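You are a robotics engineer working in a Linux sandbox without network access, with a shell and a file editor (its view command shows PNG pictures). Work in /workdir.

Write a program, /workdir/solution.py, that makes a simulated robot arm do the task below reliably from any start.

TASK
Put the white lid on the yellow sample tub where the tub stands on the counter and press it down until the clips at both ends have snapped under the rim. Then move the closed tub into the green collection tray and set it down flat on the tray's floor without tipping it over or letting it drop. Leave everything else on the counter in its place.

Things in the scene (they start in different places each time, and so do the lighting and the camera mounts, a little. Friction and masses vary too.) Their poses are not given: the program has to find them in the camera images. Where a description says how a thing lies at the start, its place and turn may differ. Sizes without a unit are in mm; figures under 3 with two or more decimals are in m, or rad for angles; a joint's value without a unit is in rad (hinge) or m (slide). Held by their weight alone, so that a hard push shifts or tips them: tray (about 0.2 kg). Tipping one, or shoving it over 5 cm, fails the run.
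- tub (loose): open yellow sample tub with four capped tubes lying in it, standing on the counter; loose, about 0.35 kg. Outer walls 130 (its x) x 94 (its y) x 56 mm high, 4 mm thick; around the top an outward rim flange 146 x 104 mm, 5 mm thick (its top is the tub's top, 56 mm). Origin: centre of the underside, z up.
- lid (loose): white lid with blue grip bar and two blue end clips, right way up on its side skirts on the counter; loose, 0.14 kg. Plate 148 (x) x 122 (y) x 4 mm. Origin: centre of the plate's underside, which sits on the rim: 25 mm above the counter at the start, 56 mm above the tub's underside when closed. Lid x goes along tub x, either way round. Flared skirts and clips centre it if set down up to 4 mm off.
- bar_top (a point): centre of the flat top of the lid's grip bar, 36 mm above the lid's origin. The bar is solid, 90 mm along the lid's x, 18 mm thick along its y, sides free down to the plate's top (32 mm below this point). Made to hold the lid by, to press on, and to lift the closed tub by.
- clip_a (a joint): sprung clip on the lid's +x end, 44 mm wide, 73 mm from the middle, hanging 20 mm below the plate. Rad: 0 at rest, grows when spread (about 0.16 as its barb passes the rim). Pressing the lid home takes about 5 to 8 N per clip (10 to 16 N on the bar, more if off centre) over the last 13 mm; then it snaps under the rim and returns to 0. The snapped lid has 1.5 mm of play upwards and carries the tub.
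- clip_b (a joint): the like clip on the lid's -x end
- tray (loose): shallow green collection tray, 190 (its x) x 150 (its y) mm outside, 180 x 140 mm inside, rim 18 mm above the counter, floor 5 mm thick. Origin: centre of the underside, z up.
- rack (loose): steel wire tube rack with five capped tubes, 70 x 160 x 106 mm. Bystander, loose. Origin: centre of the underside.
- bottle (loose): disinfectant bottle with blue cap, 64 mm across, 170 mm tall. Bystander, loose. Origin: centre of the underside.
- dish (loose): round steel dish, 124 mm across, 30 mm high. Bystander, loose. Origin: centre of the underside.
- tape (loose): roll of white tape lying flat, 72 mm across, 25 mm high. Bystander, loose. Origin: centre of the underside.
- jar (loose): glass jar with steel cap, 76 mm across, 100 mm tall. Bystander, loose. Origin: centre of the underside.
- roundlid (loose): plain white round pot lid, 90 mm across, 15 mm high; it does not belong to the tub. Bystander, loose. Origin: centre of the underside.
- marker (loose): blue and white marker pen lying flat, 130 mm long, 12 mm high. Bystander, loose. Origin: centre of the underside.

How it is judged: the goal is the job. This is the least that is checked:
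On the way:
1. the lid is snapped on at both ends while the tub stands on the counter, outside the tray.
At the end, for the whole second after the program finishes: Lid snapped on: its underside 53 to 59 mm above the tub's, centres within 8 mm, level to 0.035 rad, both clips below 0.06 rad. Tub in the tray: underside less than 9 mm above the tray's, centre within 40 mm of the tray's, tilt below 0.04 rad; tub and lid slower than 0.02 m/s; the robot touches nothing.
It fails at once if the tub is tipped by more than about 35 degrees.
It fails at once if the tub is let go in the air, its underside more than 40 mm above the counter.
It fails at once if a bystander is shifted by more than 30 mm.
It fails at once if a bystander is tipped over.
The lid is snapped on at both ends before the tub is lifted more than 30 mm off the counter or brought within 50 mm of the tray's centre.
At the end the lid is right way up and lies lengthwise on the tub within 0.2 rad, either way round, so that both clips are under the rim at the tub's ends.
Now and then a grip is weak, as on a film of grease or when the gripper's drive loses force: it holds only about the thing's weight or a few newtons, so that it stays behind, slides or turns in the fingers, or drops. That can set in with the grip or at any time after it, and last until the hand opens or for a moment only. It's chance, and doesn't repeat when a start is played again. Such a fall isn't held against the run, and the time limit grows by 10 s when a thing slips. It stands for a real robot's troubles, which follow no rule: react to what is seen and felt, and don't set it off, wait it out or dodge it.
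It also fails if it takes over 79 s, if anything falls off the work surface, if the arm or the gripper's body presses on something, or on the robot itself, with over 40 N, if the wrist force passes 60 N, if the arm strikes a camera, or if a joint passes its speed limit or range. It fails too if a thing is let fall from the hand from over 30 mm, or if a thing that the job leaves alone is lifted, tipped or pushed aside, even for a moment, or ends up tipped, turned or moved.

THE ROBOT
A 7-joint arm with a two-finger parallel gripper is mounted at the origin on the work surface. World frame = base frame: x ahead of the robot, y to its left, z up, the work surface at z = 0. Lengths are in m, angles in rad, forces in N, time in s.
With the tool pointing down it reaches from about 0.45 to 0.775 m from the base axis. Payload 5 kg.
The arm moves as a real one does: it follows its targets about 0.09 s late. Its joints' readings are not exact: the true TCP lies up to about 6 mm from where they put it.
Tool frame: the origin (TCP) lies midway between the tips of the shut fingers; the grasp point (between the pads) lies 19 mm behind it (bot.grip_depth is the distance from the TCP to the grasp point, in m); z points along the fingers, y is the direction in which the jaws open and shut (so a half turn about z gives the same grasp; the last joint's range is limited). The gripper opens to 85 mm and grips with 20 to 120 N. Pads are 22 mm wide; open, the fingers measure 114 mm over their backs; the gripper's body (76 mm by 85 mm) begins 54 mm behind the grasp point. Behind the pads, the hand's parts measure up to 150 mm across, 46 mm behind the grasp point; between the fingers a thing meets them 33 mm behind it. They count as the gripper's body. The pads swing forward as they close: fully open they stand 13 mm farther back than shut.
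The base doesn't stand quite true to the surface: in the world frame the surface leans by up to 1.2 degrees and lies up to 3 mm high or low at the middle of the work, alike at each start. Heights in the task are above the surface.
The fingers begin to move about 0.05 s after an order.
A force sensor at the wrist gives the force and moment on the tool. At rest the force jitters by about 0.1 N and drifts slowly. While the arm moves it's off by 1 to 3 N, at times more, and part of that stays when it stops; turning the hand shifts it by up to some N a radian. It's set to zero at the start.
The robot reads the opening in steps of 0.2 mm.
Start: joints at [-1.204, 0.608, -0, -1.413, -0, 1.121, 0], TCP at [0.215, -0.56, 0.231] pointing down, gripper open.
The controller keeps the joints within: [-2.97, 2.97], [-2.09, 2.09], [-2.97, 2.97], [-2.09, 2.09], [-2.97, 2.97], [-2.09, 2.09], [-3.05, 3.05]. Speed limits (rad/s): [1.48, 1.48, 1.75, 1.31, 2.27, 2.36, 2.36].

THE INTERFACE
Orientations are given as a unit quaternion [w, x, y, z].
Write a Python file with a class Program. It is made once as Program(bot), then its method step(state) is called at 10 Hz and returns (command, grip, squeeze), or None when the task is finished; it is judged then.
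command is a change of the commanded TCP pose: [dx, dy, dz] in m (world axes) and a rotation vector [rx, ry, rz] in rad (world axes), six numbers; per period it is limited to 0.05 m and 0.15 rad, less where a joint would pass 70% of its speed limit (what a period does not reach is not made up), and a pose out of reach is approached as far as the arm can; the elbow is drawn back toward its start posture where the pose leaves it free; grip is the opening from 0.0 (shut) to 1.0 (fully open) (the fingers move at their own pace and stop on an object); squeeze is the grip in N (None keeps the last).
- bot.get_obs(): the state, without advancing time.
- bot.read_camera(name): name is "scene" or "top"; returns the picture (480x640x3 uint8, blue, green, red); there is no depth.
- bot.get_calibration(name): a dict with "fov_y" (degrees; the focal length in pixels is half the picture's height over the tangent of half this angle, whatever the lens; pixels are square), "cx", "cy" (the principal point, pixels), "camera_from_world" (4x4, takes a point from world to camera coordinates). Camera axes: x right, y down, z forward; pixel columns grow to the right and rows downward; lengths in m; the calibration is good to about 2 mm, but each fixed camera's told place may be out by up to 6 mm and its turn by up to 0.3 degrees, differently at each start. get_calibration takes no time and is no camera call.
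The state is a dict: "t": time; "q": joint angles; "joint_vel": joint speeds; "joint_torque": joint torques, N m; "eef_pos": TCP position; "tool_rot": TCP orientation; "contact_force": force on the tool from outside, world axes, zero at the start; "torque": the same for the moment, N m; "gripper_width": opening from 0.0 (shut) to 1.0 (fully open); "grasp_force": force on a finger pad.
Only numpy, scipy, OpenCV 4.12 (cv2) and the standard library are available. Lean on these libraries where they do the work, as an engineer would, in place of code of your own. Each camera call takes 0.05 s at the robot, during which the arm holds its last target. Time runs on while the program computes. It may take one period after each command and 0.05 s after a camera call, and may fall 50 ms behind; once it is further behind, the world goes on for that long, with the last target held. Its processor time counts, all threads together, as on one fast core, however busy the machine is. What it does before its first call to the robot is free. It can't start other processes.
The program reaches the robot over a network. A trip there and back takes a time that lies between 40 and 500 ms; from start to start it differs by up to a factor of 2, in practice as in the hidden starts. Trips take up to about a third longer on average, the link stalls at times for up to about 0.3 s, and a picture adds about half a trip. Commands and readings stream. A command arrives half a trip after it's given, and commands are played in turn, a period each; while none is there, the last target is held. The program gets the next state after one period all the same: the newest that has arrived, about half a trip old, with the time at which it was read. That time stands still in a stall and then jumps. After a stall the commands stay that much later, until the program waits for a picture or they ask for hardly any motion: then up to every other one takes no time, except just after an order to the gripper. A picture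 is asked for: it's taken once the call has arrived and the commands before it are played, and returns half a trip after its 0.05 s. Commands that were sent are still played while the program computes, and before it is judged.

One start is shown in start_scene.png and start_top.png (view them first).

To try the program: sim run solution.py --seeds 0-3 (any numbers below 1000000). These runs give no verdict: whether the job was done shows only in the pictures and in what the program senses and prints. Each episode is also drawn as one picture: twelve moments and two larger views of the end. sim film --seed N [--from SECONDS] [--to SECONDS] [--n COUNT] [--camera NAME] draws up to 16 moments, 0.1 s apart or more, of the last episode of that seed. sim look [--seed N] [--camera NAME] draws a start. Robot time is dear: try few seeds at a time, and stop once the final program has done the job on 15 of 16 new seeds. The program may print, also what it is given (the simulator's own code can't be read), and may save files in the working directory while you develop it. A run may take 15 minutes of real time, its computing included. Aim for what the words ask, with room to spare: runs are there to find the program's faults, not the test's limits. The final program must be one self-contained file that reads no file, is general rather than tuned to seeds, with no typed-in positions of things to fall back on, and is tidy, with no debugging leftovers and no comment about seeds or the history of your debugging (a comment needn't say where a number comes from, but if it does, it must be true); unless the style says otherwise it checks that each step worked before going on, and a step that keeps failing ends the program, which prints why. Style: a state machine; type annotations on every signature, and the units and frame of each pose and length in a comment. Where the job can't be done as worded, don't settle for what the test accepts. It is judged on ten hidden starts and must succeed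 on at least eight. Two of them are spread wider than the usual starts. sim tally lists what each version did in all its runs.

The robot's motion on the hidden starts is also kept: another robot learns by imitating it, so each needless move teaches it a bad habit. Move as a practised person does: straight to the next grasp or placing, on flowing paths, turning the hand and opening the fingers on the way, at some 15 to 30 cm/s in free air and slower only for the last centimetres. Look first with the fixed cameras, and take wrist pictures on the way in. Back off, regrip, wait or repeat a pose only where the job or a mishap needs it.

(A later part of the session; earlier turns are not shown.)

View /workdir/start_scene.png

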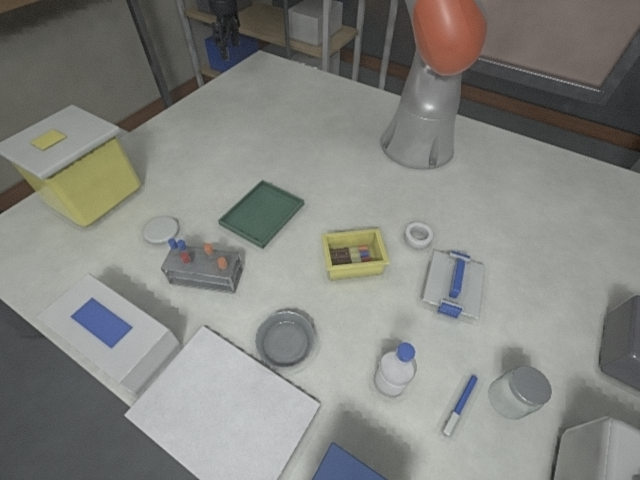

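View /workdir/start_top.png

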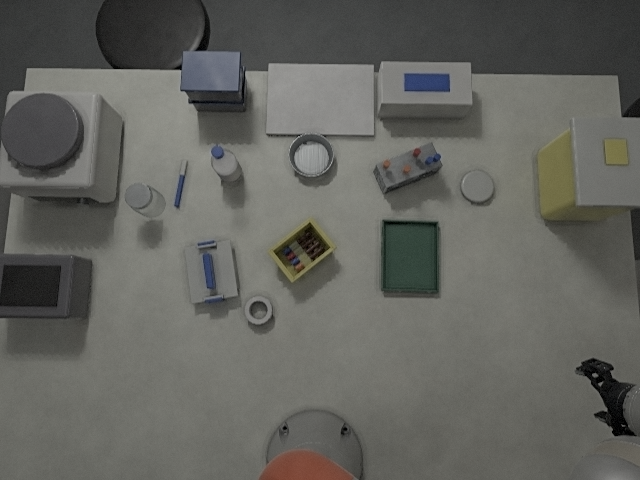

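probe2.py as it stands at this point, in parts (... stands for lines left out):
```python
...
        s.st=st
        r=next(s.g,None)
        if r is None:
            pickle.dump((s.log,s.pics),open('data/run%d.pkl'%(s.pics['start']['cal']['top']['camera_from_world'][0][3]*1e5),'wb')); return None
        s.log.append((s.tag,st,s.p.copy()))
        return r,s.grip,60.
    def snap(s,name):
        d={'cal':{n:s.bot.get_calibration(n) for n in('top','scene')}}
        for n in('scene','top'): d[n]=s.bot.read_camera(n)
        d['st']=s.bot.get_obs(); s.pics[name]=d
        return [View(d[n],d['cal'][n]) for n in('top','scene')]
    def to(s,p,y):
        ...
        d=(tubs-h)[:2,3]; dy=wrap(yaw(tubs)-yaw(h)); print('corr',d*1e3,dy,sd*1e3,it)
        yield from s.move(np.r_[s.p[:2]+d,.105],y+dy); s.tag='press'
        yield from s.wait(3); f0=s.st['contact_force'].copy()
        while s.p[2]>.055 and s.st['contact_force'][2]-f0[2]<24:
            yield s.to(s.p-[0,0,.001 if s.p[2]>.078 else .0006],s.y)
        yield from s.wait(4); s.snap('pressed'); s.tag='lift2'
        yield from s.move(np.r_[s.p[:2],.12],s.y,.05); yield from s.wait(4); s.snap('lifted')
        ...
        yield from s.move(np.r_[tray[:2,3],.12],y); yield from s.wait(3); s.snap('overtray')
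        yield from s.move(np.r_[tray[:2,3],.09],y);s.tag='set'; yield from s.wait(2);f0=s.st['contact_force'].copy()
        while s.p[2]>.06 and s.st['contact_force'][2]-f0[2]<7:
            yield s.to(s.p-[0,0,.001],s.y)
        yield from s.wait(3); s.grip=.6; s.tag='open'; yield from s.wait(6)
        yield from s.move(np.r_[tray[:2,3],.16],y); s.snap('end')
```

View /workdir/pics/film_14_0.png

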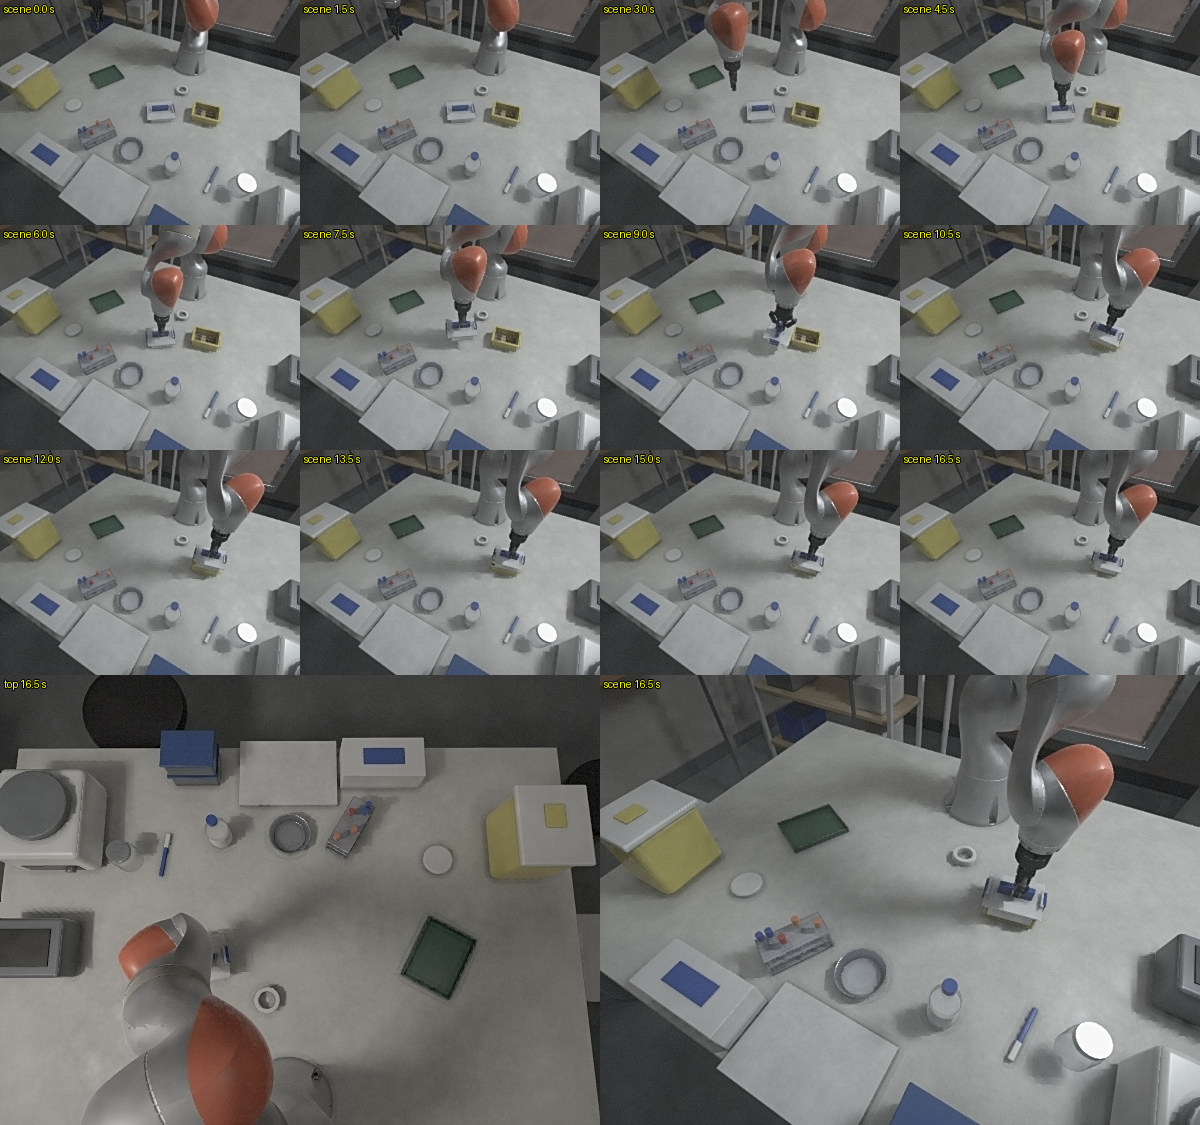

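```bash
cd /workdir; python3 - <<'E'
s=open('probe2.py').read()
s=s.replace("""            pickle.dump((s.log,s.pics),open('data/run%d.pkl'%(s.pics['start']['cal']['top']['camera_from_world'][0][3]*1e5),'wb')); return None
""","""            return None
        s.f.write(pickle.dumps((s.tag,st,s.p.copy()))); s.f.flush()
""").replace("s.tag=''","s.tag='';s.f=open('data/run%d.pkl'%(bot.get_calibration('top')['camera_from_world'][0][3]*1e5),'wb')")
s=s.replace("s.pics[name]=d","s.f.write(pickle.dumps(('pic',name,d)))")
s=s.replace("-f0[2]<24:","-f0[2]<19:").replace("if s.p[2]>.078 else .0006","if s.p[2]>.080 else .0003")
s=s.replace("-f0[2]<7:","-f0[2]<3:").replace("yield s.to(s.p-[0,0,.001],s.y)","yield s.to(s.p-[0,0,.0005],s.y)")
open('probe2.py','w').write(s)
E
cat > rd.py <<'E'
import pickle,numpy as np
def load(f):
    log=[];pics={};f=open(f,'rb')
    while True:
        try:r=pickle.load(f)
        except EOFError:break
        if r[0]=='pic':pics[r[1]]=r[2]
        else:log.append(r)
    return log,pics
if __name__=='__main__':
    import sys
    np.set_printoptions(precision=2,suppress=True,linewidth=220,floatmode='fixed')
    log,_=load(sys.argv[1])
    for tag,s,p in log:
        if len(sys.argv)<3 or tag in sys.argv[2:]:
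            print(f"{tag:6} {s['t']:.2f} z{p[2]*1e3:.1f} {s['eef_pos'][2]*1e3:.2f}",(s['eef_pos']-p)[:2]*1e3,s['contact_force'],s['torque'],f"w{s['gripper_width']*85:.1f} g{s['grasp_force']:.0f}",s['q'][[0,2,3,6]])
E
sim run probe2.py --seeds 0; python3 rd.py data/run*.pkl
```

```text
seed 0: ran (31.53 s, 0.21 s of it while the program computed)
  peaks (forces smoothed over 0.04 s; joint_speed as a share of its limit): {'wrist_N': 48.96, 'joint_speed': 0.34}
  printed:
    lid [492.33  14.05  25.  ] tub [399.47 241.36   0.  ] [380.86 238.64   0.  ]
    corr [-10.61  -5.09] -0.029438912934009354 [0.51 0.41 9.59] 5
seed 0 drawn, picture: /workdir/pics/film_15_0.png
1 run
reach  0.00 z231.0 231.32 [-1.66 -0.93] [0.00 0.00 0.00] [-0.00 -0.00 -0.01] w85.1 g0 [-1.20  0.00 -1.41  0.00]
reach  0.58 z230.2 231.32 [-6.47 -3.68] [-0.06  0.15 -0.21] [ 0.00  0.01 -0.01] w85.1 g0 [-1.20  0.00 -1.41  0.00]
reach  0.68 z228.9 231.23 [-13.66  -7.93] [-0.65 -0.10  0.10] [-0.00  0.03 -0.00] w79.6 g0 [-1.20  0.00 -1.41  0.00]
reach  0.78 z227.1 230.80 [-21.52 -12.84] [-1.32  0.28  0.07] [0.00 0.05 0.00] w65.9 g0 [-1.20  0.00 -1.42  0.01]
reach  0.88 z224.8 229.86 [-28.68 -17.82] [-1.14 -0.53 -0.24] [-0.02  0.03 -0.00] w51.8 g0 [-1.19  0.00 -1.42  0.01]
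reach  0.98 z222.1 228.40 [-34.95 -22.84] [-0.81 -0.40 -0.48] [-0.01  0.03  0.01] w51.0 g0 [-1.17  0.00 -1.43  0.03]
reach  1.08 z219.1 226.49 [-40.26 -27.97] [-0.72  0.27  0.16] [-0.03  0.03  0.01] w51.0 g0 [-1.16  0.01 -1.43  0.05]
reach  1.18 z215.7 224.15 [-44.59 -33.17] [-0.17 -0.44 -0.09] [0.01 0.02 0.01] w51.0 g0 [-1.13  0.01 -1.45  0.07]
reach  1.28 z212.1 221.40 [-47.91 -38.43] [-1.14 -0.21  0.19] [-0.02  0.01 -0.02] w51.0 g0 [-1.10  0.02 -1.46  0.10]
reach  1.38 z208.1 218.29 [-50.20 -43.68] [ 0.10  0.87 -0.05] [0.01 0.01 0.00] w51.0 g0 [-1.07  0.02 -1.47  0.13]
reach  1.48 z203.9 214.85 [-51.47 -48.85] [-0.20 -0.05  0.31] [-0.02  0.02 -0.02] w51.0 g0 [-1.04  0.02 -1.49  0.16]
reach  1.58 z199.5 211.10 [-51.75 -53.86] [0.01 0.45 0.24] [-0.01  0.01 -0.03] w51.0 g0 [-1.00  0.03 -1.50  0.20]
reach  1.68 z194.9 207.10 [-51.07 -58.60] [-0.54 -0.27 -0.24] [-0.02  0.00 -0.00] w51.0 g0 [-0.96  0.04 -1.52  0.24]
reach  1.78 z190.2 202.86 [-49.51 -62.97] [-1.71  0.23 -0.34] [-0.01  0.00  0.01] w51.0 g0 [-0.92  0.04 -1.54  0.28]
reach  1.88 z185.4 198.43 [-47.13 -66.87] [ 0.40 -0.48 -0.32] [-0.02 -0.00 -0.01] w51.0 g0 [-0.87  0.05 -1.55  0.32]
reach  1.98 z180.6 193.83 [-44.05 -70.21] [ 0.06 -0.68 -0.15] [-0.02 -0.00  0.02] w51.0 g0 [-0.83  0.05 -1.57  0.36]
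reach  2.08 z175.7 189.11 [-40.37 -72.91] [-0.19 -0.37 -0.04] [-0.01 -0.02 -0.01] w51.0 g0 [-0.78  0.06 -1.59  0.41]
reach  2.18 z170.8 184.29 [-36.22 -74.89] [-0.82  0.14 -0.28] [-0.00 -0.02 -0.01] w51.0 g0 [-0.73  0.06 -1.61  0.46]
reach  2.28 z165.9 179.42 [-31.74 -76.10] [0.88 0.92 0.25] [ 0.01 -0.03  0.01] w51.0 g0 [-0.68  0.07 -1.63  0.50]
reach  2.38 z161.1 174.52 [-27.07 -76.52] [-0.38 -0.47 -0.75] [0.01 0.01 0.01] w51.0 g0 [-0.63  0.07 -1.65  0.55]
reach  2.48 z156.4 169.62 [-22.35 -76.12] [-0.33 -0.35 -0.53] [-0.01 -0.01  0.00] w51.0 g0 [-0.58  0.08 -1.67  0.60]
reach  2.58 z151.8 164.77 [-17.70 -74.90] [ 0.07  0.21 -0.02] [ 0.02 -0.01  0.00] w51.0 g0 [-0.53  0.08 -1.69  0.65]
reach  2.68 z147.4 159.99 [-13.25 -72.90] [-0.14 -0.07 -0.80] [-0.02 -0.01 -0.02] w51.0 g0 [-0.48  0.09 -1.70  0.69]
reach  2.78 z143.2 155.33 [ -9.13 -70.14] [ 1.29  0.27 -1.63] [ 0.02 -0.02  0.00] w51.0 g0 [-0.43  0.09 -1.72  0.74]
reach  2.88 z139.3 150.80 [ -5.43 -66.67] [ 0.24 -0.61  0.04] [ 0.01 -0.02 -0.01] w51.0 g0 [-0.38  0.09 -1.74  0.78]
reach  2.98 z135.6 146.46 [ -2.22 -62.54] [-0.08 -0.50  0.18] [0.02 0.01 0.01] w51.0 g0 [-0.34  0.09 -1.75  0.82]
reach  3.08 z132.2 142.33 [  0.42 -57.82] [0.49 1.17 0.23] [0.02 0.02 0.02] w51.0 g0 [-0.29  0.10 -1.77  0.86]
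reach  3.18 z129.2 138.44 [  2.45 -52.56] [-0.25 -0.23 -0.59] [ 0.01  0.02 -0.01] w51.0 g0 [-0.25  0.10 -1.78  0.90]
reach  3.28 z126.5 134.83 [  3.87 -46.81] [ 0.06  0.12 -0.30] [0.04 0.01 0.01] w51.0 g0 [-0.21  0.10 -1.79  0.93]
reach  3.38 z124.3 131.54 [  4.65 -40.62] [-0.25  0.31 -0.60] [ 0.03 -0.01  0.00] w51.0 g0 [-0.17  0.10 -1.80  0.96]
reach  3.48 z122.4 128.59 [  4.83 -34.04] [-0.27  1.00 -0.36] [ 0.03  0.02 -0.01] w51.0 g0 [-0.14  0.10 -1.81  0.99]
reach  3.58 z121.1 126.03 [  4.45 -27.02] [-0.18  0.19 -0.15] [ 0.03 -0.01 -0.01] w51.0 g0 [-0.11  0.10 -1.82  1.01]
reach  3.68 z120.3 123.88 [  3.58 -19.61] [-0.23  0.53 -0.08] [0.02 0.02 0.01] w51.0 g0 [-0.09  0.10 -1.83  1.03]
reach  3.78 z120.0 122.20 [  2.33 -11.83] [-0.23 -0.08  0.15] [ 0.04  0.02 -0.01] w51.0 g0 [-0.07  0.09 -1.84  1.05]
reach  3.88 z117.3 120.97 [ 1.04 -5.19] [-0.01  0.25 -0.30] [0.03 0.02 0.01] w51.0 g0 [-0.05  0.09 -1.84  1.06]
reach  3.98 z109.9 120.28 [ 0.30 -1.48] [-0.62  0.55  0.06] [ 0.05  0.00 -0.00] w51.0 g0 [-0.05  0.09 -1.84  1.06]
reach  4.08 z99.3 119.34 [ 0.08 -0.14] [-0.38  0.22  0.26] [0.02 0.02 0.02] w51.0 g0 [-0.04  0.09 -1.84  1.06]
reach  4.18 z86.6 115.68 [0.13 0.01] [-0.22 -0.37  0.51] [-0.00  0.02  0.01] w51.0 g0 [-0.04  0.09 -1.84  1.06]
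reach  4.28 z73.4 107.92 [0.12 0.00] [-0.31  0.12  0.27] [-0.01 -0.00 -0.01] w51.0 g0 [-0.04  0.08 -1.85  1.06]
reach  4.38 z60.7 97.18 [ 0.14 -0.00] [-1.15  0.42  0.11] [0.02 0.02 0.01] w51.0 g0 [-0.03  0.08 -1.85  1.06]
reach  4.48 z50.1 84.61 [0.11 0.01] [-0.51  0.67 -0.10] [ 0.02 -0.00 -0.00] w51.0 g0 [-0.03  0.07 -1.85  1.06]
reach  4.58 z42.7 71.57 [0.06 0.01] [-0.06  0.02 -0.23] [-0.01 -0.01  0.01] w51.0 g0 [-0.02  0.07 -1.85  1.06]
reach  4.68 z40.0 59.38 [0.01 0.01] [-0.76 -0.91  0.19] [0.02 0.03 0.01] w51.0 g0 [-0.02  0.06 -1.85  1.06]
reach  4.78 z40.0 49.36 [-0.06  0.01] [-0.78 -0.16 -0.75] [ 0.00  0.02 -0.01] w51.0 g0 [-0.02  0.06 -1.85  1.06]
reach  4.88 z40.0 42.85 [-0.11  0.01] [-0.36 -0.04 -0.67] [-0.01  0.02  0.01] w51.0 g0 [-0.02  0.06 -1.85  1.06]
reach  4.98 z40.0 40.29 [-0.12  0.00] [-0.31  0.23 -0.76] [0.00 0.01 0.00] w51.0 g0 [-0.02  0.06 -1.85  1.06]
close  5.08 z40.0 40.00 [-0.04  0.00] [-0.42  0.08 -0.03] [ 0.02  0.01 -0.00] w51.0 g0 [-0.01  0.06 -1.85  1.06]
close  5.18 z40.0 40.00 [-0.01  0.00] [-0.32  0.24 -0.36] [-0.00  0.02  0.00] w51.0 g0 [-0.01  0.05 -1.85  1.06]
close  5.28 z40.0 40.00 [-0.00  0.00] [-0.32  0.08 -0.40] [0.02 0.02 0.01] w46.3 g0 [-0.01  0.05 -1.85  1.06]
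close  5.38 z40.0 40.00 [-0.00  0.00] [-0.24  0.12 -0.08] [0.02 0.03 0.02] w31.6 g0 [-0.01  0.05 -1.85  1.06]
close  5.48 z40.0 40.00 [-0.02 -0.01] [-4.18 -0.91 17.96] [-0.28  0.76  0.01] w16.9 g51 [-0.01  0.05 -1.85  1.06]
close  5.58 z40.0 40.10 [ 0.03 -0.01] [-1.43 -0.31  5.84] [-0.10  0.36  0.00] w16.9 g59 [-0.01  0.05 -1.85  1.05]
close  5.68 z40.0 40.11 [ 0.03 -0.01] [-1.32 -0.28  6.08] [-0.08  0.33  0.00] w16.9 g59 [-0.01  0.05 -1.85  1.05]
close  5.78 z40.0 40.10 [ 0.03 -0.01] [-1.48 -0.32  5.77] [-0.07  0.32  0.02] w16.9 g59 [-0.01  0.05 -1.85  1.05]
close  5.88 z40.0 40.10 [ 0.03 -0.00] [-1.48 -0.25  5.93] [-0.09  0.35 -0.01] w16.9 g59 [-0.01  0.04 -1.85  1.05]
lift   5.98 z42.6 40.11 [ 0.03 -0.00] [-1.73 -0.17  5.89] [-0.07  0.33  0.01] w16.9 g59 [-0.00  0.04 -1.85  1.05]
lift   6.49 z49.5 40.10 [0.03 0.00] [-1.32 -0.14  5.73] [-0.07  0.32  0.03] w16.9 g59 [-0.00  0.04 -1.85  1.05]
lift   6.59 z59.4 40.82 [-0.07 -0.00] [-0.54  0.11 -2.19] [ 0.02  0.02 -0.00] w16.9 g58 [-0.00  0.04 -1.85  1.05]
lift   6.69 z71.3 44.50 [-0.15 -0.00] [ 0.36  0.35 -2.07] [0.02 0.03 0.02] w16.9 g58 [-0.00  0.04 -1.85  1.04]
lift   6.79 z83.7 52.00 [-0.12  0.01] [-0.53 -0.09 -2.33] [-0.01  0.03  0.02] w16.9 g58 [-0.00  0.04 -1.85  1.04]
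lift   6.89 z95.6 62.30 [-0.07 -0.01] [-0.28 -0.22 -0.64] [ 0.01  0.02 -0.00] w16.9 g58 [-0.00  0.04 -1.85  1.04]
lift   6.99 z105.5 74.17 [-0.02 -0.01] [ 0.05  0.03 -1.49] [-0.00  0.01  0.01] w16.9 g58 [-0.00  0.04 -1.85  1.04]
lift   7.09 z112.4 85.66 [ 0.02 -0.00] [-0.88  0.63 -1.47] [-0.00  0.01 -0.01] w16.9 g58 [-0.00  0.04 -1.85  1.04]
lift   7.19 z115.0 96.81 [ 0.03 -0.00] [-0.18  0.48 -0.88] [0.02 0.00 0.00] w16.9 g58 [-0.00  0.04 -1.85  1.04]
lift   7.29 z115.0 106.19 [ 0.14 -0.59] [-0.83 -0.03 -1.37] [0.00 0.01 0.01] w16.9 g58 [-0.00  0.04 -1.85  1.03]
lift   7.39 z115.0 112.31 [ 0.39 -2.25] [-0.33  0.26 -0.27] [-0.00  0.01  0.01] w16.9 g58 [-0.00  0.04 -1.85  1.03]
lift   7.49 z115.0 114.69 [ 0.72 -4.83] [-0.11  0.14 -0.98] [-0.01  0.01  0.00] w16.9 g58 [-0.00  0.04 -1.84  1.03]
lift   7.59 z115.0 114.96 [ 1.08 -7.70] [-0.08  0.05 -1.80] [-0.02  0.01  0.01] w16.9 g58 [-0.00  0.04 -1.84  1.02]
lift   7.69 z115.0 114.96 [  1.52 -10.47] [-0.23  0.29 -1.44] [-0.02  0.02  0.00] w16.9 g58 [-0.00  0.04 -1.85  1.01]
lift   7.79 z115.0 114.96 [  1.99 -13.03] [-0.21  0.32 -1.58] [-0.01  0.00 -0.00] w16.9 g58 [-0.00  0.05 -1.85  0.99]
lift   7.89 z115.0 114.96 [  2.52 -15.38] [ 0.06  0.25 -1.23] [-0.01  0.00  0.00] w16.9 g58 [ 0.00  0.06 -1.85  0.96]
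lift   7.99 z115.0 114.96 [  3.09 -17.53] [-1.13 -0.65 -1.72] [-0.02  0.03  0.00] w16.9 g58 [ 0.00  0.07 -1.85  0.93]
lift   8.09 z115.0 114.96 [  3.71 -19.46] [-0.63  0.40 -1.07] [0.01 0.04 0.01] w16.9 g58 [ 0.00  0.08 -1.85  0.89]
lift   8.19 z115.0 114.95 [  4.37 -21.19] [-0.57  0.36 -1.10] [-0.00  0.01 -0.00] w16.9 g58 [ 0.00  0.10 -1.85  0.84]
lift   8.29 z115.0 114.95 [  5.07 -22.70] [-0.06 -0.24 -1.73] [-0.01  0.03  0.01] w16.9 g58 [ 0.01  0.12 -1.85  0.79]
lift   8.39 z115.0 114.95 [  5.80 -24.01] [-0.79 -0.37 -0.96] [ 0.00  0.03 -0.01] w16.9 g58 [ 0.01  0.13 -1.86  0.74]
lift   8.49 z115.0 114.95 [  6.56 -25.10] [-0.88  0.09 -1.05] [ 0.00  0.01 -0.00] w16.9 g58 [ 0.01  0.15 -1.86  0.68]
lift   8.59 z115.0 114.95 [  7.33 -25.98] [-0.74 -0.31 -2.15] [-0.00  0.03  0.01] w16.9 g58 [ 0.01  0.17 -1.86  0.61]
lift   8.69 z115.0 114.95 [  8.09 -26.66] [-1.06 -0.49 -1.47] [0.01 0.02 0.01] w16.9 g58 [ 0.02  0.19 -1.87  0.54]
lift   8.79 z115.0 114.95 [  8.84 -27.13] [-0.17 -0.22 -1.55] [ 0.02  0.04 -0.01] w16.9 g58 [ 0.02  0.21 -1.87  0.47]
lift   8.89 z115.0 114.95 [  9.57 -27.39] [-1.36 -1.05 -1.47] [0.00 0.03 0.01] w16.9 g58 [ 0.02  0.23 -1.87  0.40]
lift   8.99 z115.0 114.94 [ 10.26 -27.46] [-1.29 -1.11 -0.45] [-0.03  0.03  0.01] w16.9 g58 [ 0.02  0.26 -1.87  0.33]
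lift   9.09 z115.0 114.94 [ 10.88 -27.34] [-1.71 -1.01 -0.98] [-0.03  0.02  0.02] w16.9 g58 [ 0.03  0.28 -1.88  0.25]
lift   9.19 z115.0 114.95 [ 11.45 -27.04] [-0.88 -1.80 -1.54] [-0.06  0.02 -0.01] w16.9 g58 [ 0.03  0.30 -1.88  0.18]
lift   9.29 z115.0 114.95 [ 11.92 -26.56] [-0.38 -0.94 -2.33] [-0.03  0.01 -0.01] w16.9 g58 [ 0.03  0.32 -1.88  0.10]
lift   9.39 z115.0 114.95 [ 12.30 -25.91] [-2.12 -0.89 -0.94] [-0.03  0.04  0.03] w16.9 g58 [ 0.04  0.35 -1.89  0.02]
lift   9.49 z115.0 114.95 [ 12.57 -25.11] [-1.94 -0.69 -1.15] [-0.03  0.03  0.02] w16.9 g58 [ 0.04  0.37 -1.89 -0.05]
lift   9.59 z115.0 114.95 [ 12.72 -24.16] [ 0.03 -1.25 -0.89] [-0.04  0.04  0.01] w16.9 g58 [ 0.05  0.39 -1.89 -0.13]
lift   9.69 z115.0 114.96 [ 12.74 -23.06] [-0.55 -1.11 -1.55] [-0.04  0.01  0.03] w16.9 g58 [ 0.06  0.40 -1.90 -0.21]
lift   9.79 z115.0 114.96 [ 12.59 -21.82] [-1.51 -0.52 -1.44] [-0.01  0.03  0.02] w16.9 g58 [ 0.06  0.42 -1.90 -0.29]
lift   9.89 z115.0 114.96 [ 12.33 -20.48] [-2.04 -1.38 -1.54] [-0.04  0.04  0.01] w16.9 g58 [ 0.07  0.44 -1.90 -0.36]
lift   9.99 z115.0 114.96 [ 11.88 -19.01] [-1.85 -0.10 -2.16] [-0.03  0.04  0.00] w16.9 g58 [ 0.08  0.45 -1.91 -0.43]
lift   10.09 z115.0 114.96 [ 11.28 -17.43] [-0.57 -1.15 -1.17] [-0.03  0.02  0.04] w16.9 g58 [ 0.08  0.47 -1.91 -0.49]
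lift   10.19 z115.0 114.96 [ 10.53 -15.76] [-1.17 -0.37 -1.16] [-0.04  0.05  0.02] w16.9 g58 [ 0.08  0.49 -1.91 -0.55]
lift   10.29 z115.0 114.96 [  9.62 -13.99] [-0.86 -1.61 -1.29] [-0.03  0.04  0.01] w16.9 g58 [ 0.09  0.50 -1.91 -0.60]
lift   10.39 z115.0 114.96 [  8.55 -12.10] [-0.78 -0.99 -2.23] [-0.02  0.04 -0.01] w16.9 g58 [ 0.10  0.50 -1.91 -0.66]
lift   10.49 z115.0 114.97 [  7.29 -10.13] [-0.73 -2.03 -1.63] [-0.04  0.06  0.01] w16.9 g58 [ 0.11  0.51 -1.92 -0.71]
lift   10.59 z115.0 114.98 [ 5.88 -8.07] [-0.50 -1.28 -1.09] [-0.05  0.02  0.01] w16.9 g58 [ 0.12  0.51 -1.92 -0.76]
lift   10.69 z115.0 114.96 [ 4.34 -5.84] [-0.20 -1.44 -0.87] [-0.04  0.03  0.03] w16.9 g58 [ 0.12  0.51 -1.92 -0.80]
lift   10.79 z115.0 114.96 [ 2.66 -3.60] [-1.48 -2.16 -1.34] [-0.04  0.02  0.00] w16.9 g58 [ 0.13  0.51 -1.92 -0.83]
lift   10.89 z115.0 114.98 [ 1.17 -1.60] [-0.53 -1.67 -1.19] [-0.02  0.02  0.02] w16.9 g58 [ 0.14  0.50 -1.92 -0.86]
lift   10.99 z115.0 114.97 [ 0.31 -0.46] [-0.68 -1.29 -1.91] [-0.04  0.00  0.01] w16.9 g58 [ 0.15  0.50 -1.92 -0.87]
lift   11.09 z115.0 114.95 [ 0.01 -0.09] [-0.65 -1.52 -1.58] [-0.05  0.02  0.01] w16.9 g58 [ 0.15  0.50 -1.92 -0.88]
lift   11.19 z114.0 114.95 [1.07 0.49] [-0.77 -1.68 -1.66] [-0.05  0.00  0.01] w16.9 g58 [ 0.16  0.48 -1.92 -0.89]
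lift   11.77 z111.5 114.97 [3.70 1.77] [-0.69 -1.80 -1.86] [-0.05  0.01  0.01] w16.9 g58 [ 0.18  0.46 -1.92 -0.91]
lift   11.87 z108.5 114.62 [6.52 3.10] [-0.90 -1.80 -1.51] [-0.06  0.01  0.02] w16.9 g58 [ 0.19  0.45 -1.92 -0.91]
lift   11.97 z106.0 113.21 [7.63 3.67] [-0.16 -1.39 -1.59] [-0.06  0.01  0.02] w16.9 g58 [ 0.19  0.44 -1.93 -0.91]
lift   12.07 z105.0 110.70 [6.07 2.93] [-0.03 -1.79 -1.53] [-0.06  0.01  0.05] w16.9 g58 [ 0.20  0.43 -1.94 -0.90]
press  12.17 z105.0 107.93 [3.11 1.50] [-0.77 -1.69 -2.02] [-0.07  0.03  0.02] w16.9 g58 [ 0.21  0.41 -1.95 -0.90]
press  12.27 z105.0 105.88 [0.90 0.44] [-1.36 -1.62 -1.79] [-0.05  0.06  0.03] w16.9 g58 [ 0.23  0.40 -1.96 -0.90]
press  12.37 z105.0 105.06 [0.04 0.02] [-0.78 -1.37 -1.35] [-0.05  0.06 -0.01] w16.9 g58 [ 0.24  0.38 -1.96 -0.91]
press  12.47 z104.0 104.97 [-0.04 -0.02] [-0.80 -1.15 -1.12] [-0.05  0.04  0.01] w16.9 g58 [ 0.25  0.37 -1.96 -0.92]
press  12.57 z103.0 104.97 [-0.04 -0.01] [-0.69 -1.22 -1.38] [-0.06  0.04  0.02] w16.9 g58 [ 0.25  0.36 -1.96 -0.92]
press  12.67 z102.0 104.66 [-0.01  0.00] [-1.02 -1.57 -1.20] [-0.02  0.03  0.02] w16.9 g58 [ 0.25  0.36 -1.96 -0.92]
press  12.77 z101.0 103.73 [-0.03 -0.02] [-0.57 -1.39 -1.21] [-0.04  0.01  0.01] w16.9 g58 [ 0.26  0.36 -1.96 -0.93]
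press  12.87 z100.0 102.74 [-0.04 -0.02] [-0.63 -1.62 -1.21] [-0.03  0.03  0.00] w16.9 g58 [ 0.26  0.35 -1.96 -0.93]
press  12.97 z99.0 101.74 [-0.03 -0.02] [-0.44 -1.93 -0.95] [-0.07  0.03  0.02] w16.9 g58 [ 0.27  0.35 -1.96 -0.93]
press  13.07 z98.0 100.75 [-0.05  0.02] [-0.08 -1.40 -1.22] [-0.06  0.02  0.02] w16.9 g58 [ 0.27  0.35 -1.96 -0.93]
press  13.17 z97.0 99.74 [-0.03 -0.02] [-0.72 -1.32 -1.05] [-0.04  0.02  0.01] w16.9 g58 [ 0.27  0.34 -1.96 -0.93]
press  13.27 z96.0 98.73 [-0.03 -0.04] [-0.87 -1.59 -1.56] [-0.07  0.02  0.02] w16.9 g58 [ 0.27  0.34 -1.96 -0.93]
press  13.37 z95.0 97.73 [-0.03 -0.03] [-0.95 -1.57 -1.30] [-0.05  0.03  0.03] w16.9 g58 [ 0.28  0.33 -1.96 -0.94]
press  13.47 z94.0 96.74 [-0.04 -0.01] [-1.17 -1.23 -1.39] [-0.06  0.05  0.01] w16.9 g58 [ 0.29  0.32 -1.96 -0.94]
press  13.57 z93.0 95.74 [-0.03 -0.02] [-1.20 -1.38 -1.45] [-0.05  0.02  0.02] w16.9 g58 [ 0.29  0.32 -1.96 -0.94]
press  13.67 z92.0 94.73 [-0.03 -0.02] [-0.48 -1.61 -1.51] [-0.05  0.02  0.02] w16.9 g58 [ 0.29  0.32 -1.96 -0.94]
press  13.77 z91.0 93.74 [-0.04 -0.02] [-0.58 -1.52 -1.22] [-0.07  0.01  0.03] w16.9 g58 [ 0.30  0.31 -1.96 -0.95]
press  13.87 z90.0 92.73 [-0.03 -0.02] [-0.88 -1.47 -1.10] [-0.05  0.05  0.02] w16.9 g58 [ 0.30  0.30 -1.96 -0.95]
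press  13.97 z89.0 91.74 [-0.04 -0.01] [-1.25 -1.49 -0.97] [-0.05  0.04  0.01] w16.9 g58 [ 0.31  0.30 -1.96 -0.95]
< truncated lines 135-148 >
...01 -0.37  0.08] w16.9 g59 [ 0.36  0.23 -1.96 -0.99]
press  15.47 z78.2 79.14 [0.20 0.14] [ 0.53 -1.04  2.93] [-0.06 -0.32  0.09] w16.9 g59 [ 0.37  0.22 -1.96 -1.00]
press  15.57 z77.9 78.80 [0.11 0.11] [ 0.25 -1.72 -0.45] [-0.04 -0.19  0.04] w16.9 g59 [ 0.37  0.22 -1.96 -1.00]
press  15.67 z77.6 78.46 [0.09 0.03] [ 0.22 -1.55  0.94] [-0.06 -0.15  0.07] w16.9 g59 [ 0.37  0.22 -1.96 -1.00]
press  15.77 z77.3 78.17 [0.08 0.04] [ 0.37 -1.75  0.67] [-0.04 -0.17  0.07] w16.9 g59 [ 0.38  0.21 -1.96 -1.00]
press  15.87 z77.0 77.86 [0.08 0.04] [ 0.05 -1.27  0.59] [-0.05 -0.15  0.06] w16.9 g59 [ 0.38  0.20 -1.96 -1.01]
press  15.97 z76.7 77.56 [0.07 0.04] [ 0.13 -1.13  0.56] [-0.03 -0.14  0.06] w16.9 g59 [ 0.39  0.20 -1.97 -1.02]
press  16.07 z76.4 77.26 [0.07 0.04] [ 0.17 -1.50  0.40] [-0.01 -0.13  0.07] w16.9 g59 [ 0.39  0.19 -1.97 -1.02]
press  16.17 z76.1 76.96 [0.07 0.04] [-0.02 -1.39  0.75] [-0.01 -0.13  0.06] w16.9 g59 [ 0.40  0.18 -1.97 -1.03]
press  16.27 z75.8 76.66 [0.07 0.05] [-0.06 -1.62  0.93] [-0.04 -0.13  0.08] w16.9 g59 [ 0.40  0.18 -1.97 -1.03]
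press  16.37 z75.5 76.36 [0.07 0.04] [-0.27 -1.49  0.86] [-0.02 -0.09  0.07] w16.9 g59 [ 0.40  0.18 -1.97 -1.03]
press  16.47 z75.2 76.06 [0.07 0.04] [-0.41 -1.45  0.73] [-0.04 -0.11  0.07] w16.9 g59 [ 0.41  0.17 -1.97 -1.04]
press  16.57 z74.9 75.76 [0.06 0.04] [ 0.06 -1.00  0.70] [-0.01 -0.10  0.07] w16.9 g59 [ 0.41  0.17 -1.97 -1.04]
press  16.67 z74.6 75.46 [0.06 0.04] [-0.19 -1.15  0.66] [-0.01 -0.09  0.04] w16.9 g59 [ 0.42  0.16 -1.97 -1.04]
press  16.77 z74.3 75.16 [0.06 0.04] [-0.41 -1.43  0.47] [ 0.01 -0.09  0.06] w16.9 g59 [ 0.42  0.16 -1.97 -1.05]
press  16.87 z74.0 74.86 [0.05 0.04] [-0.04 -1.31  0.39] [-0.02 -0.10  0.06] w16.9 g59 [ 0.42  0.15 -1.97 -1.05]
press  16.97 z73.7 74.51 [-0.02 -0.02] [-0.77 -1.86 -0.83] [-0.07  0.01  0.00] w16.9 g59 [ 0.42  0.15 -1.97 -1.05]
press  17.07 z73.4 74.22 [-0.02 -0.01] [-0.54 -1.76 -0.66] [-0.05  0.02  0.02] w16.9 g59 [ 0.43  0.15 -1.97 -1.06]
press  17.17 z73.1 73.92 [-0.02 -0.00] [-0.67 -1.56 -0.39] [-0.05  0.02  0.01] w16.9 g59 [ 0.43  0.14 -1.97 -1.06]
press  17.27 z72.8 73.62 [-0.02  0.00] [-0.62 -1.43 -0.68] [-0.02  0.01  0.00] w16.9 g59 [ 0.44  0.14 -1.97 -1.06]
press  17.37 z72.5 73.33 [-0.00  0.03] [-0.80 -1.06  0.47] [0.25 0.13 0.02] w16.9 g59 [ 0.44  0.13 -1.97 -1.07]
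press  17.47 z72.2 73.07 [0.04 0.06] [-0.38 -2.52  3.42] [0.16 0.24 0.04] w16.9 g59 [ 0.44  0.13 -1.97 -1.07]
press  17.57 z71.9 72.83 [0.09 0.06] [-0.54 -2.57  5.73] [0.23 0.38 0.07] w16.9 g60 [ 0.45  0.12 -1.97 -1.07]
press  17.67 z71.6 72.58 [0.14 0.06] [-0.64 -3.68 10.41] [0.17 0.58 0.08] w16.9 g60 [ 0.45  0.12 -1.97 -1.08]
press  17.77 z71.6 72.43 [0.20 0.04] [-2.89 -5.42 24.84] [-0.20  1.17  0.08] w16.9 g62 [ 0.45  0.12 -1.97 -1.08]
press  17.87 z71.6 72.36 [0.21 0.05] [-6.16 -7.31 41.13] [-0.58  1.93  0.06] w16.9 g65 [ 0.45  0.11 -1.97 -1.08]
press  17.97 z71.6 72.33 [0.22 0.06] [-7.85 -8.30 47.54] [-0.77  2.24  0.06] w16.9 g66 [ 0.45  0.11 -1.97 -1.08]
press  18.07 z71.6 72.33 [0.21 0.08] [-8.04 -7.63 47.81] [-0.71  2.31  0.06] w16.9 g66 [ 0.45  0.11 -1.97 -1.08]
lift2  18.17 z72.7 72.33 [0.19 0.11] [-8.30 -7.05 47.77] [-0.59  2.38  0.09] w16.9 g66 [ 0.46  0.11 -1.97 -1.08]
lift2  18.66 z75.8 72.33 [0.20 0.10] [-8.05 -7.47 47.27] [-0.64  2.37  0.09] w16.9 g66 [ 0.46  0.11 -1.97 -1.08]
lift2  18.76 z80.4 72.49 [0.17 0.04] [-2.52 -3.92 14.87] [0.06 1.08 0.07] w16.9 g61 [ 0.45  0.11 -1.97 -1.08]
lift2  18.86 z86.1 73.72 [0.00 0.08] [-0.71 -0.82 -4.00] [0.12 0.06 0.01] w16.9 g59 [ 0.46  0.11 -1.97 -1.09]
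lift2  18.96 z92.5 76.94 [-0.15 -0.09] [-0.31 -1.95 -5.15] [-0.14 -0.04  0.01] w16.9 g59 [ 0.46  0.11 -1.97 -1.09]
lift2  19.06 z99.1 81.75 [-0.14 -0.09] [-0.76 -1.91 -4.87] [-0.04  0.04  0.03] w16.9 g59 [ 0.46  0.11 -1.96 -1.09]
lift2  19.16 z105.5 87.57 [-0.12 -0.08] [-1.13 -1.69 -4.72] [-0.06  0.04  0.01] w16.9 g59 [ 0.46  0.11 -1.96 -1.10]
lift2  19.26 z111.2 93.94 [-0.11 -0.07] [-1.20 -1.50 -5.10] [-0.06  0.03  0.02] w16.9 g59 [ 0.46  0.11 -1.96 -1.10]
lift2  19.36 z115.8 100.44 [-0.10 -0.06] [-1.32 -2.14 -5.96] [-0.07  0.06  0.02] w16.9 g59 [ 0.46  0.11 -1.96 -1.10]
lift2  19.46 z118.9 106.61 [-0.08 -0.06] [-0.81 -1.40 -4.60] [-0.05  0.05  0.03] w16.9 g59 [ 0.46  0.11 -1.96 -1.11]
lift2  19.56 z120.0 112.03 [-0.08 -0.05] [-0.14 -1.55 -4.51] [-0.04  0.02  0.03] w16.9 g59 [ 0.46  0.11 -1.96 -1.11]
lift2  19.66 z120.0 116.26 [-0.07 -0.05] [-1.08 -0.87 -4.39] [-0.03  0.04  0.01] w16.9 g59 [ 0.46  0.11 -1.96 -1.11]
lift2  19.76 z120.0 118.85 [-0.07 -0.04] [-0.68 -1.54 -4.68] [-0.04  0.05  0.01] w16.9 g59 [ 0.46  0.11 -1.96 -1.11]
lift2  19.86 z120.0 119.79 [-0.08 -0.05] [-0.60 -1.62 -4.54] [-0.06  0.05  0.01] w16.9 g59 [ 0.46  0.11 -1.95 -1.11]
lift2  19.96 z120.0 119.89 [-0.11 -0.06] [-0.66 -1.46 -4.66] [-0.04  0.04  0.00] w16.9 g59 [ 0.46  0.10 -1.95 -1.12]
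carry  20.06 z120.0 119.89 [-1.17  1.05] [-0.40 -1.63 -4.78] [-0.04  0.03  0.00] w16.9 g59 [ 0.47  0.10 -1.95 -1.12]
carry  20.55 z120.0 119.89 [-4.24  4.33] [-0.65 -1.51 -4.96] [-0.03  0.05  0.01] w16.9 g59 [ 0.47  0.09 -1.95 -1.12]
carry  20.65 z120.0 119.89 [-8.82  9.36] [-0.50 -1.30 -5.04] [-0.05  0.04  0.00] w16.9 g59 [ 0.47  0.09 -1.95 -1.12]
carry  20.75 z120.0 119.89 [-13.73  15.14] [-1.48 -1.09 -4.86] [-0.00  0.09  0.01] w16.9 g59 [ 0.47  0.09 -1.95 -1.12]
carry  20.85 z120.0 119.89 [-18.20  20.96] [-1.05 -1.40 -4.17] [-0.01  0.08  0.05] w16.9 g59 [ 0.47  0.08 -1.95 -1.12]
carry  20.95 z120.0 119.89 [-22.03  26.74] [-1.34 -1.28 -4.44] [-0.02  0.06  0.02] w16.9 g59 [ 0.46  0.07 -1.95 -1.12]
carry  21.05 z120.0 119.89 [-25.16  32.54] [-1.74 -1.17 -4.65] [-0.02  0.08  0.03] w16.9 g59 [ 0.44  0.06 -1.94 -1.11]
carry  21.15 z120.0 119.88 [-27.55  38.35] [-0.53 -0.69 -4.39] [-0.01  0.05  0.02] w16.9 g59 [ 0.43  0.05 -1.93 -1.10]
carry  21.25 z120.0 119.88 [-29.15  44.17] [ 0.04 -0.96 -4.53] [-0.01  0.06  0.01] w16.9 g59 [ 0.41  0.03 -1.92 -1.09]
carry  21.35 z120.0 119.88 [-29.93  49.95] [-0.88 -1.32 -4.24] [0.00 0.04 0.02] w16.9 g59 [ 0.38  0.01 -1.91 -1.08]
carry  21.45 z120.0 119.87 [-29.88  55.62] [-1.14 -1.23 -4.62] [0.02 0.05 0.02] w16.9 g59 [ 0.36 -0.00 -1.90 -1.07]
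carry  21.55 z120.0 119.87 [-28.99  61.12] [-2.18  0.06 -4.49] [0.00 0.02 0.02] w16.9 g59 [ 0.33 -0.02 -1.89 -1.05]
carry  21.65 z120.0 119.87 [-27.28  66.33] [-1.08  0.40 -4.48] [-0.01  0.04  0.01] w16.9 g59 [ 0.30 -0.05 -1.87 -1.04]
carry  21.75 z120.0 119.87 [-24.80  71.17] [-0.77  0.73 -4.77] [ 0.01  0.03 -0.01] w16.9 g59 [ 0.27 -0.07 -1.86 -1.02]
carry  21.85 z120.0 119.86 [-21.59  75.54] [ 0.87 -0.95 -3.32] [ 0.02  0.01 -0.00] w16.9 g59 [ 0.23 -0.09 -1.84 -1.00]
carry  21.95 z120.0 119.86 [-17.74  79.32] [-0.62 -0.13 -4.66] [-0.00  0.02  0.00] w16.9 g59 [ 0.19 -0.11 -1.83 -0.98]
carry  22.05 z120.0 119.86 [-13.79  84.14] [-1.52  0.12 -4.44] [0.14 0.07 0.03] w16.9 g59 [ 0.15 -0.13 -1.81 -0.96]
carry  22.15 z120.0 119.86 [-9.01 87.21] [-0.84 -0.21 -5.54] [0.02 0.01 0.01] w16.9 g59 [ 0.11 -0.15 -1.79 -0.94]
carry  22.25 z120.0 119.86 [-3.78 88.83] [-1.73 -1.05 -4.51] [-0.01  0.02  0.01] w16.9 g59 [ 0.07 -0.17 -1.77 -0.91]
carry  22.35 z120.0 119.85 [ 1.58 89.53] [-1.13  0.67 -5.06] [0.03 0.02 0.00] w16.9 g59 [ 0.02 -0.19 -1.76 -0.89]
carry  22.45 z120.0 119.85 [ 6.93 89.31] [-0.84  0.28 -4.65] [0.01 0.00 0.02] w16.9 g59 [-0.02 -0.21 -1.74 -0.87]
carry  22.55 z120.0 119.85 [12.10 88.15] [-1.14 -0.89 -5.75] [-0.01  0.02  0.04] w16.9 g59 [-0.07 -0.23 -1.72 -0.84]
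carry  22.65 z120.0 119.85 [16.92 86.08] [-1.70 -0.60 -4.19] [0.00 0.01 0.02] w16.9 g59 [-0.12 -0.24 -1.70 -0.81]
carry  22.75 z120.0 119.85 [21.23 83.13] [-1.13 -0.08 -4.05] [-0.00 -0.00  0.00] w16.9 g59 [-0.16 -0.26 -1.68 -0.79]
carry  22.85 z120.0 119.85 [24.89 79.36] [ 0.25  0.01 -5.58] [-0.02  0.00  0.01] w16.9 g59 [-0.21 -0.27 -1.67 -0.76]
carry  22.95 z120.0 119.85 [27.78 74.84] [-1.93  0.20 -4.78] [-0.04  0.01 -0.01] w16.9 g59 [-0.26 -0.28 -1.65 -0.73]
carry  23.05 z120.0 119.84 [29.78 69.66] [-2.14 -0.92 -3.40] [-0.02 -0.01  0.01] w16.9 g59 [-0.30 -0.30 -1.63 -0.71]
carry  23.15 z120.0 119.84 [30.81 63.90] [-1.19  0.21 -4.59] [-0.02  0.02  0.01] w16.9 g59 [-0.35 -0.30 -1.62 -0.68]
carry  23.25 z120.0 119.84 [30.82 57.64] [-0.94 -0.73 -4.51] [-0.02  0.02 -0.01] w16.9 g60 [-0.39 -0.31 -1.60 -0.66]
carry  23.35 z120.0 119.84 [29.77 50.97] [-0.66 -0.08 -4.70] [-0.05  0.03  0.01] w16.9 g60 [-0.43 -0.32 -1.59 -0.64]
carry  23.45 z120.0 119.84 [27.65 43.94] [-1.67 -0.37 -4.44] [-0.02  0.04  0.02] w16.9 g60 [-0.47 -0.32 -1.57 -0.61]
carry  23.55 z120.0 119.83 [24.50 36.60] [-0.34 -0.16 -4.70] [-0.04  0.04 -0.00] w16.9 g60 [-0.50 -0.33 -1.56 -0.59]
carry  23.65 z120.0 119.83 [20.36 28.98] [-1.73 -0.87 -5.11] [-0.02  0.06 -0.01] w16.9 g60 [-0.53 -0.33 -1.55 -0.57]
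carry  23.75 z120.0 119.82 [15.36 21.12] [-1.74  0.09 -4.60] [-0.04  0.05 -0.01] w16.9 g60 [-0.56 -0.32 -1.54 -0.55]
carry  23.85 z120.0 119.83 [ 9.48 12.83] [-0.74 -0.08 -4.44] [-0.05  0.05  0.01] w16.9 g60 [-0.58 -0.32 -1.53 -0.54]
carry  23.95 z120.0 119.82 [4.25 5.82] [-0.51 -0.72 -5.07] [-0.02  0.07  0.01] w16.9 g60 [-0.60 -0.31 -1.53 -0.53]
carry  24.05 z120.0 119.82 [1.11 1.71] [-1.25 -0.19 -5.29] [-0.04  0.08  0.01] w16.9 g60 [-0.62 -0.31 -1.53 -0.52]
carry  24.15 z120.0 119.82 [-0.02  0.26] [-0.81 -0.14 -4.42] [-0.00  0.04 -0.01] w16.9 g60 [-0.63 -0.30 -1.53 -0.51]
carry  24.25 z116.9 119.82 [-0.12  0.12] [-0.36  0.16 -4.55] [0.01 0.01 0.00] w16.9 g60 [-0.63 -0.29 -1.53 -0.50]
carry  24.75 z109.4 119.82 [-0.10  0.12] [-0.63  0.08 -4.58] [ 0.01  0.02 -0.02] w16.9 g60 [-0.65 -0.27 -1.53 -0.49]
carry  24.85 z100.6 118.86 [-0.03  0.09] [-0.56 -0.21 -4.32] [ 0.01  0.02 -0.00] w16.9 g60 [-0.65 -0.26 -1.53 -0.49]
carry  24.95 z93.1 114.65 [-0.01  0.02] [-0.54 -0.09 -4.18] [-0.00  0.01 -0.01] w16.9 g60 [-0.65 -0.25 -1.53 -0.48]
carry  25.05 z90.0 107.11 [-0.05  0.04] [-0.63 -0.01 -4.61] [ 0.01  0.03 -0.00] w16.9 g60 [-0.66 -0.24 -1.53 -0.48]
set    25.15 z90.0 98.78 [-0.11  0.12] [-0.96 -0.25 -5.07] [ 0.03  0.03 -0.00] w16.9 g60 [-0.67 -0.23 -1.53 -0.48]
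set    25.25 z90.0 92.55 [-0.18  0.20] [-0.33 -0.82 -5.24] [ 0.01  0.03 -0.00] w16.9 g60 [-0.68 -0.22 -1.53 -0.47]
set    25.35 z89.5 90.05 [-0.19  0.21] [-1.24  0.18 -5.28] [0.03 0.02 0.01] w16.9 g60 [-0.68 -0.21 -1.53 -0.47]
set    25.45 z89.0 89.82 [-0.13  0.15] [-0.53  0.12 -4.60] [ 0.02  0.02 -0.00] w16.9 g60 [-0.69 -0.20 -1.53 -0.46]
set    25.55 z88.5 89.67 [-0.11  0.12] [-0.71 -0.26 -4.46] [ 0.02  0.01 -0.01] w16.9 g60 [-0.69 -0.20 -1.53 -0.46]
set    25.65 z88.0 89.21 [-0.11  0.12] [-0.53  0.03 -4.54] [ 0.04  0.03 -0.01] w16.9 g60 [-0.70 -0.19 -1.53 -0.45]
set    25.75 z87.5 88.71 [-0.11  0.12] [-0.81 -0.03 -4.10] [0.02 0.03 0.04] w16.9 g60 [-0.70 -0.18 -1.53 -0.45]
set    25.85 z87.0 88.21 [-0.11  0.12] [-0.80 -0.06 -4.45] [ 0.03  0.02 -0.00] w16.9 g60 [-0.71 -0.18 -1.53 -0.45]
set    25.95 z86.5 87.71 [-0.11  0.12] [-0.64  0.12 -4.19] [0.02 0.02 0.03] w16.9 g60 [-0.71 -0.17 -1.53 -0.44]
set    26.05 z86.0 87.21 [-0.11  0.12] [-0.74  0.09 -4.09] [0.03 0.02 0.01] w16.9 g60 [-0.72 -0.16 -1.53 -0.44]
set    26.15 z85.5 86.71 [-0.11  0.12] [-0.71 -0.29 -4.49] [0.01 0.01 0.02] w16.9 g60 [-0.72 -0.16 -1.53 -0.43]
set    26.25 z85.0 86.21 [-0.11  0.12] [-0.64 -0.04 -4.47] [ 0.02  0.01 -0.01] w16.9 g60 [-0.72 -0.15 -1.53 -0.43]
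set    26.35 z84.5 85.71 [-0.11  0.12] [-0.70 -0.16 -4.68] [0.00 0.03 0.01] w16.9 g60 [-0.73 -0.15 -1.53 -0.43]
set    26.45 z84.0 85.21 [-0.11  0.13] [-0.94 -0.22 -4.76] [0.00 0.01 0.02] w16.9 g60 [-0.73 -0.14 -1.53 -0.42]
set    26.55 z83.5 84.71 [-0.11  0.12] [-0.91 -0.32 -5.03] [0.01 0.03 0.01] w16.9 g60 [-0.73 -0.14 -1.53 -0.42]
set    26.65 z83.0 84.21 [-0.11  0.12] [-0.89 -0.19 -4.83] [-0.00  0.03  0.00] w16.9 g60 [-0.74 -0.13 -1.53 -0.42]
set    26.75 z82.5 83.71 [-0.11  0.12] [-0.83 -0.28 -4.86] [0.01 0.02 0.02] w16.9 g60 [-0.74 -0.13 -1.53 -0.41]
set    26.85 z82.0 83.21 [-0.11  0.13] [-1.32 -0.14 -4.65] [-0.02  0.03  0.01] w16.9 g60 [-0.74 -0.12 -1.53 -0.41]
set    26.92 z81.5 82.88 [-0.11  0.12] [-0.84 -0.22 -4.89] [-0.01  0.03 -0.01] w16.9 g60 [-0.75 -0.12 -1.53 -0.41]
set    26.92 z81.0 82.88 [-0.11  0.12] [-0.84 -0.22 -4.89] [-0.01  0.03 -0.01] w16.9 g60 [-0.75 -0.12 -1.53 -0.41]
set    27.15 z80.5 81.87 [-0.13  0.12] [-0.57 -0.08 -4.83] [ 0.01  0.01 -0.01] w16.9 g60 [-0.75 -0.11 -1.53 -0.40]
set    27.25 z80.0 81.78 [-0.09  0.13] [-0.35 -0.12 -4.94] [0.01 0.02 0.01] w16.9 g60 [-0.75 -0.11 -1.53 -0.40]
set    27.35 z79.5 81.38 [-0.10  0.12] [-0.45 -0.15 -5.09] [0.01 0.01 0.00] w16.9 g60 [-0.75 -0.11 -1.53 -0.40]
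set    27.45 z79.0 80.88 [-0.11  0.12] [-0.61 -0.02 -4.61] [0.01 0.01 0.02] w16.9 g60 [-0.76 -0.10 -1.53 -0.40]
set    27.55 z78.5 80.38 [-0.11  0.12] [-0.80  0.20 -4.66] [0.03 0.03 0.02] w16.9 g60 [-0.76 -0.10 -1.53 -0.39]
set    27.65 z78.0 79.88 [-0.11  0.12] [-0.80  0.08 -4.68] [0.02 0.01 0.01] w16.9 g60 [-0.76 -0.09 -1.53 -0.39]
set    27.75 z77.5 79.38 [-0.11  0.12] [-0.93 -0.03 -4.65] [0.03 0.03 0.02] w16.9 g60 [-0.76 -0.09 -1.54 -0.39]
set    27.85 z77.0 78.88 [-0.11  0.12] [-1.32  0.13 -4.61] [0.02 0.03 0.03] w16.9 g60 [-0.77 -0.09 -1.54 -0.39]
set    27.95 z76.5 78.38 [-0.11  0.12] [-0.94 -0.18 -4.42] [0.02 0.02 0.03] w16.9 g60 [-0.77 -0.08 -1.54 -0.39]
set    28.05 z76.0 77.88 [-0.11  0.12] [-1.09  0.08 -4.36] [0.03 0.03 0.03] w16.9 g60 [-0.77 -0.08 -1.54 -0.38]
set    28.15 z76.0 77.39 [-0.11  0.11] [-0.71  0.20 -2.09] [0.01 0.00 0.01] w16.9 g60 [-0.77 -0.08 -1.54 -0.38]
set    28.25 z76.0 76.99 [-0.04  0.04] [-0.86 -0.04 -1.68] [0.01 0.04 0.01] w16.9 g60 [-0.77 -0.08 -1.54 -0.38]
set    28.35 z76.0 76.50 [-0.03  0.03] [-0.80 -0.05 -1.43] [0.01 0.01 0.01] w16.9 g60 [-0.78 -0.07 -1.54 -0.38]
open   28.45 z76.0 76.05 [-0.04  0.04] [-0.84  0.24 -1.45] [0.01 0.01 0.00] w16.9 g61 [-0.78 -0.07 -1.54 -0.38]
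open   28.55 z76.0 75.97 [-0.04  0.03] [-0.67  0.30 -0.56] [0.05 0.04 0.02] w16.9 g61 [-0.78 -0.07 -1.54 -0.37]
open   28.65 z76.0 75.97 [-0.03  0.03] [-0.60 -0.11 -0.45] [0.07 0.03 0.03] w16.9 g61 [-0.78 -0.06 -1.54 -0.37]
open   28.75 z76.0 75.97 [-0.03  0.03] [-0.91  0.14 -0.47] [0.02 0.02 0.00] w18.4 g0 [-0.78 -0.06 -1.54 -0.37]
open   28.85 z76.0 76.00 [-0.01  0.00] [-0.39  0.18  0.07] [ 0.01  0.01 -0.00] w32.6 g0 [-0.79 -0.06 -1.54 -0.37]
open   28.95 z76.0 76.00 [-0.00  0.00] [-0.49  0.18 -0.02] [0.00 0.02 0.00] w47.3 g0 [-0.79 -0.06 -1.54 -0.37]
open   29.05 z82.2 76.00 [-0.00  0.00] [-0.94  0.33  0.05] [-0.00  0.01  0.02] w51.0 g0 [-0.79 -0.06 -1.54 -0.37]
open   29.15 z97.8 76.00 [-0.01 -0.00] [-0.50  0.04 -0.11] [-0.01  0.00  0.01] w51.0 g0 [-0.79 -0.05 -1.54 -0.36]
open   29.25 z118.0 76.00 [-0.00 -0.00] [-0.93  0.38 -0.02] [ 0.01  0.02 -0.00] w51.0 g0 [-0.79 -0.05 -1.54 -0.36]
open   29.35 z138.2 76.63 [-0.07  0.09] [-0.67  0.36 -0.74] [ 0.02  0.03 -0.00] w51.0 g0 [-0.79 -0.05 -1.54 -0.36]
open   29.45 z153.8 82.56 [-0.14  0.17] [-1.00  0.22 -2.30] [0.00 0.03 0.01] w51.0 g0 [-0.79 -0.05 -1.53 -0.36]
open   29.55 z160.0 96.69 [-0.08  0.11] [-0.84  0.81 -2.11] [0.01 0.03 0.01] w51.0 g0 [-0.79 -0.05 -1.53 -0.36]
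```

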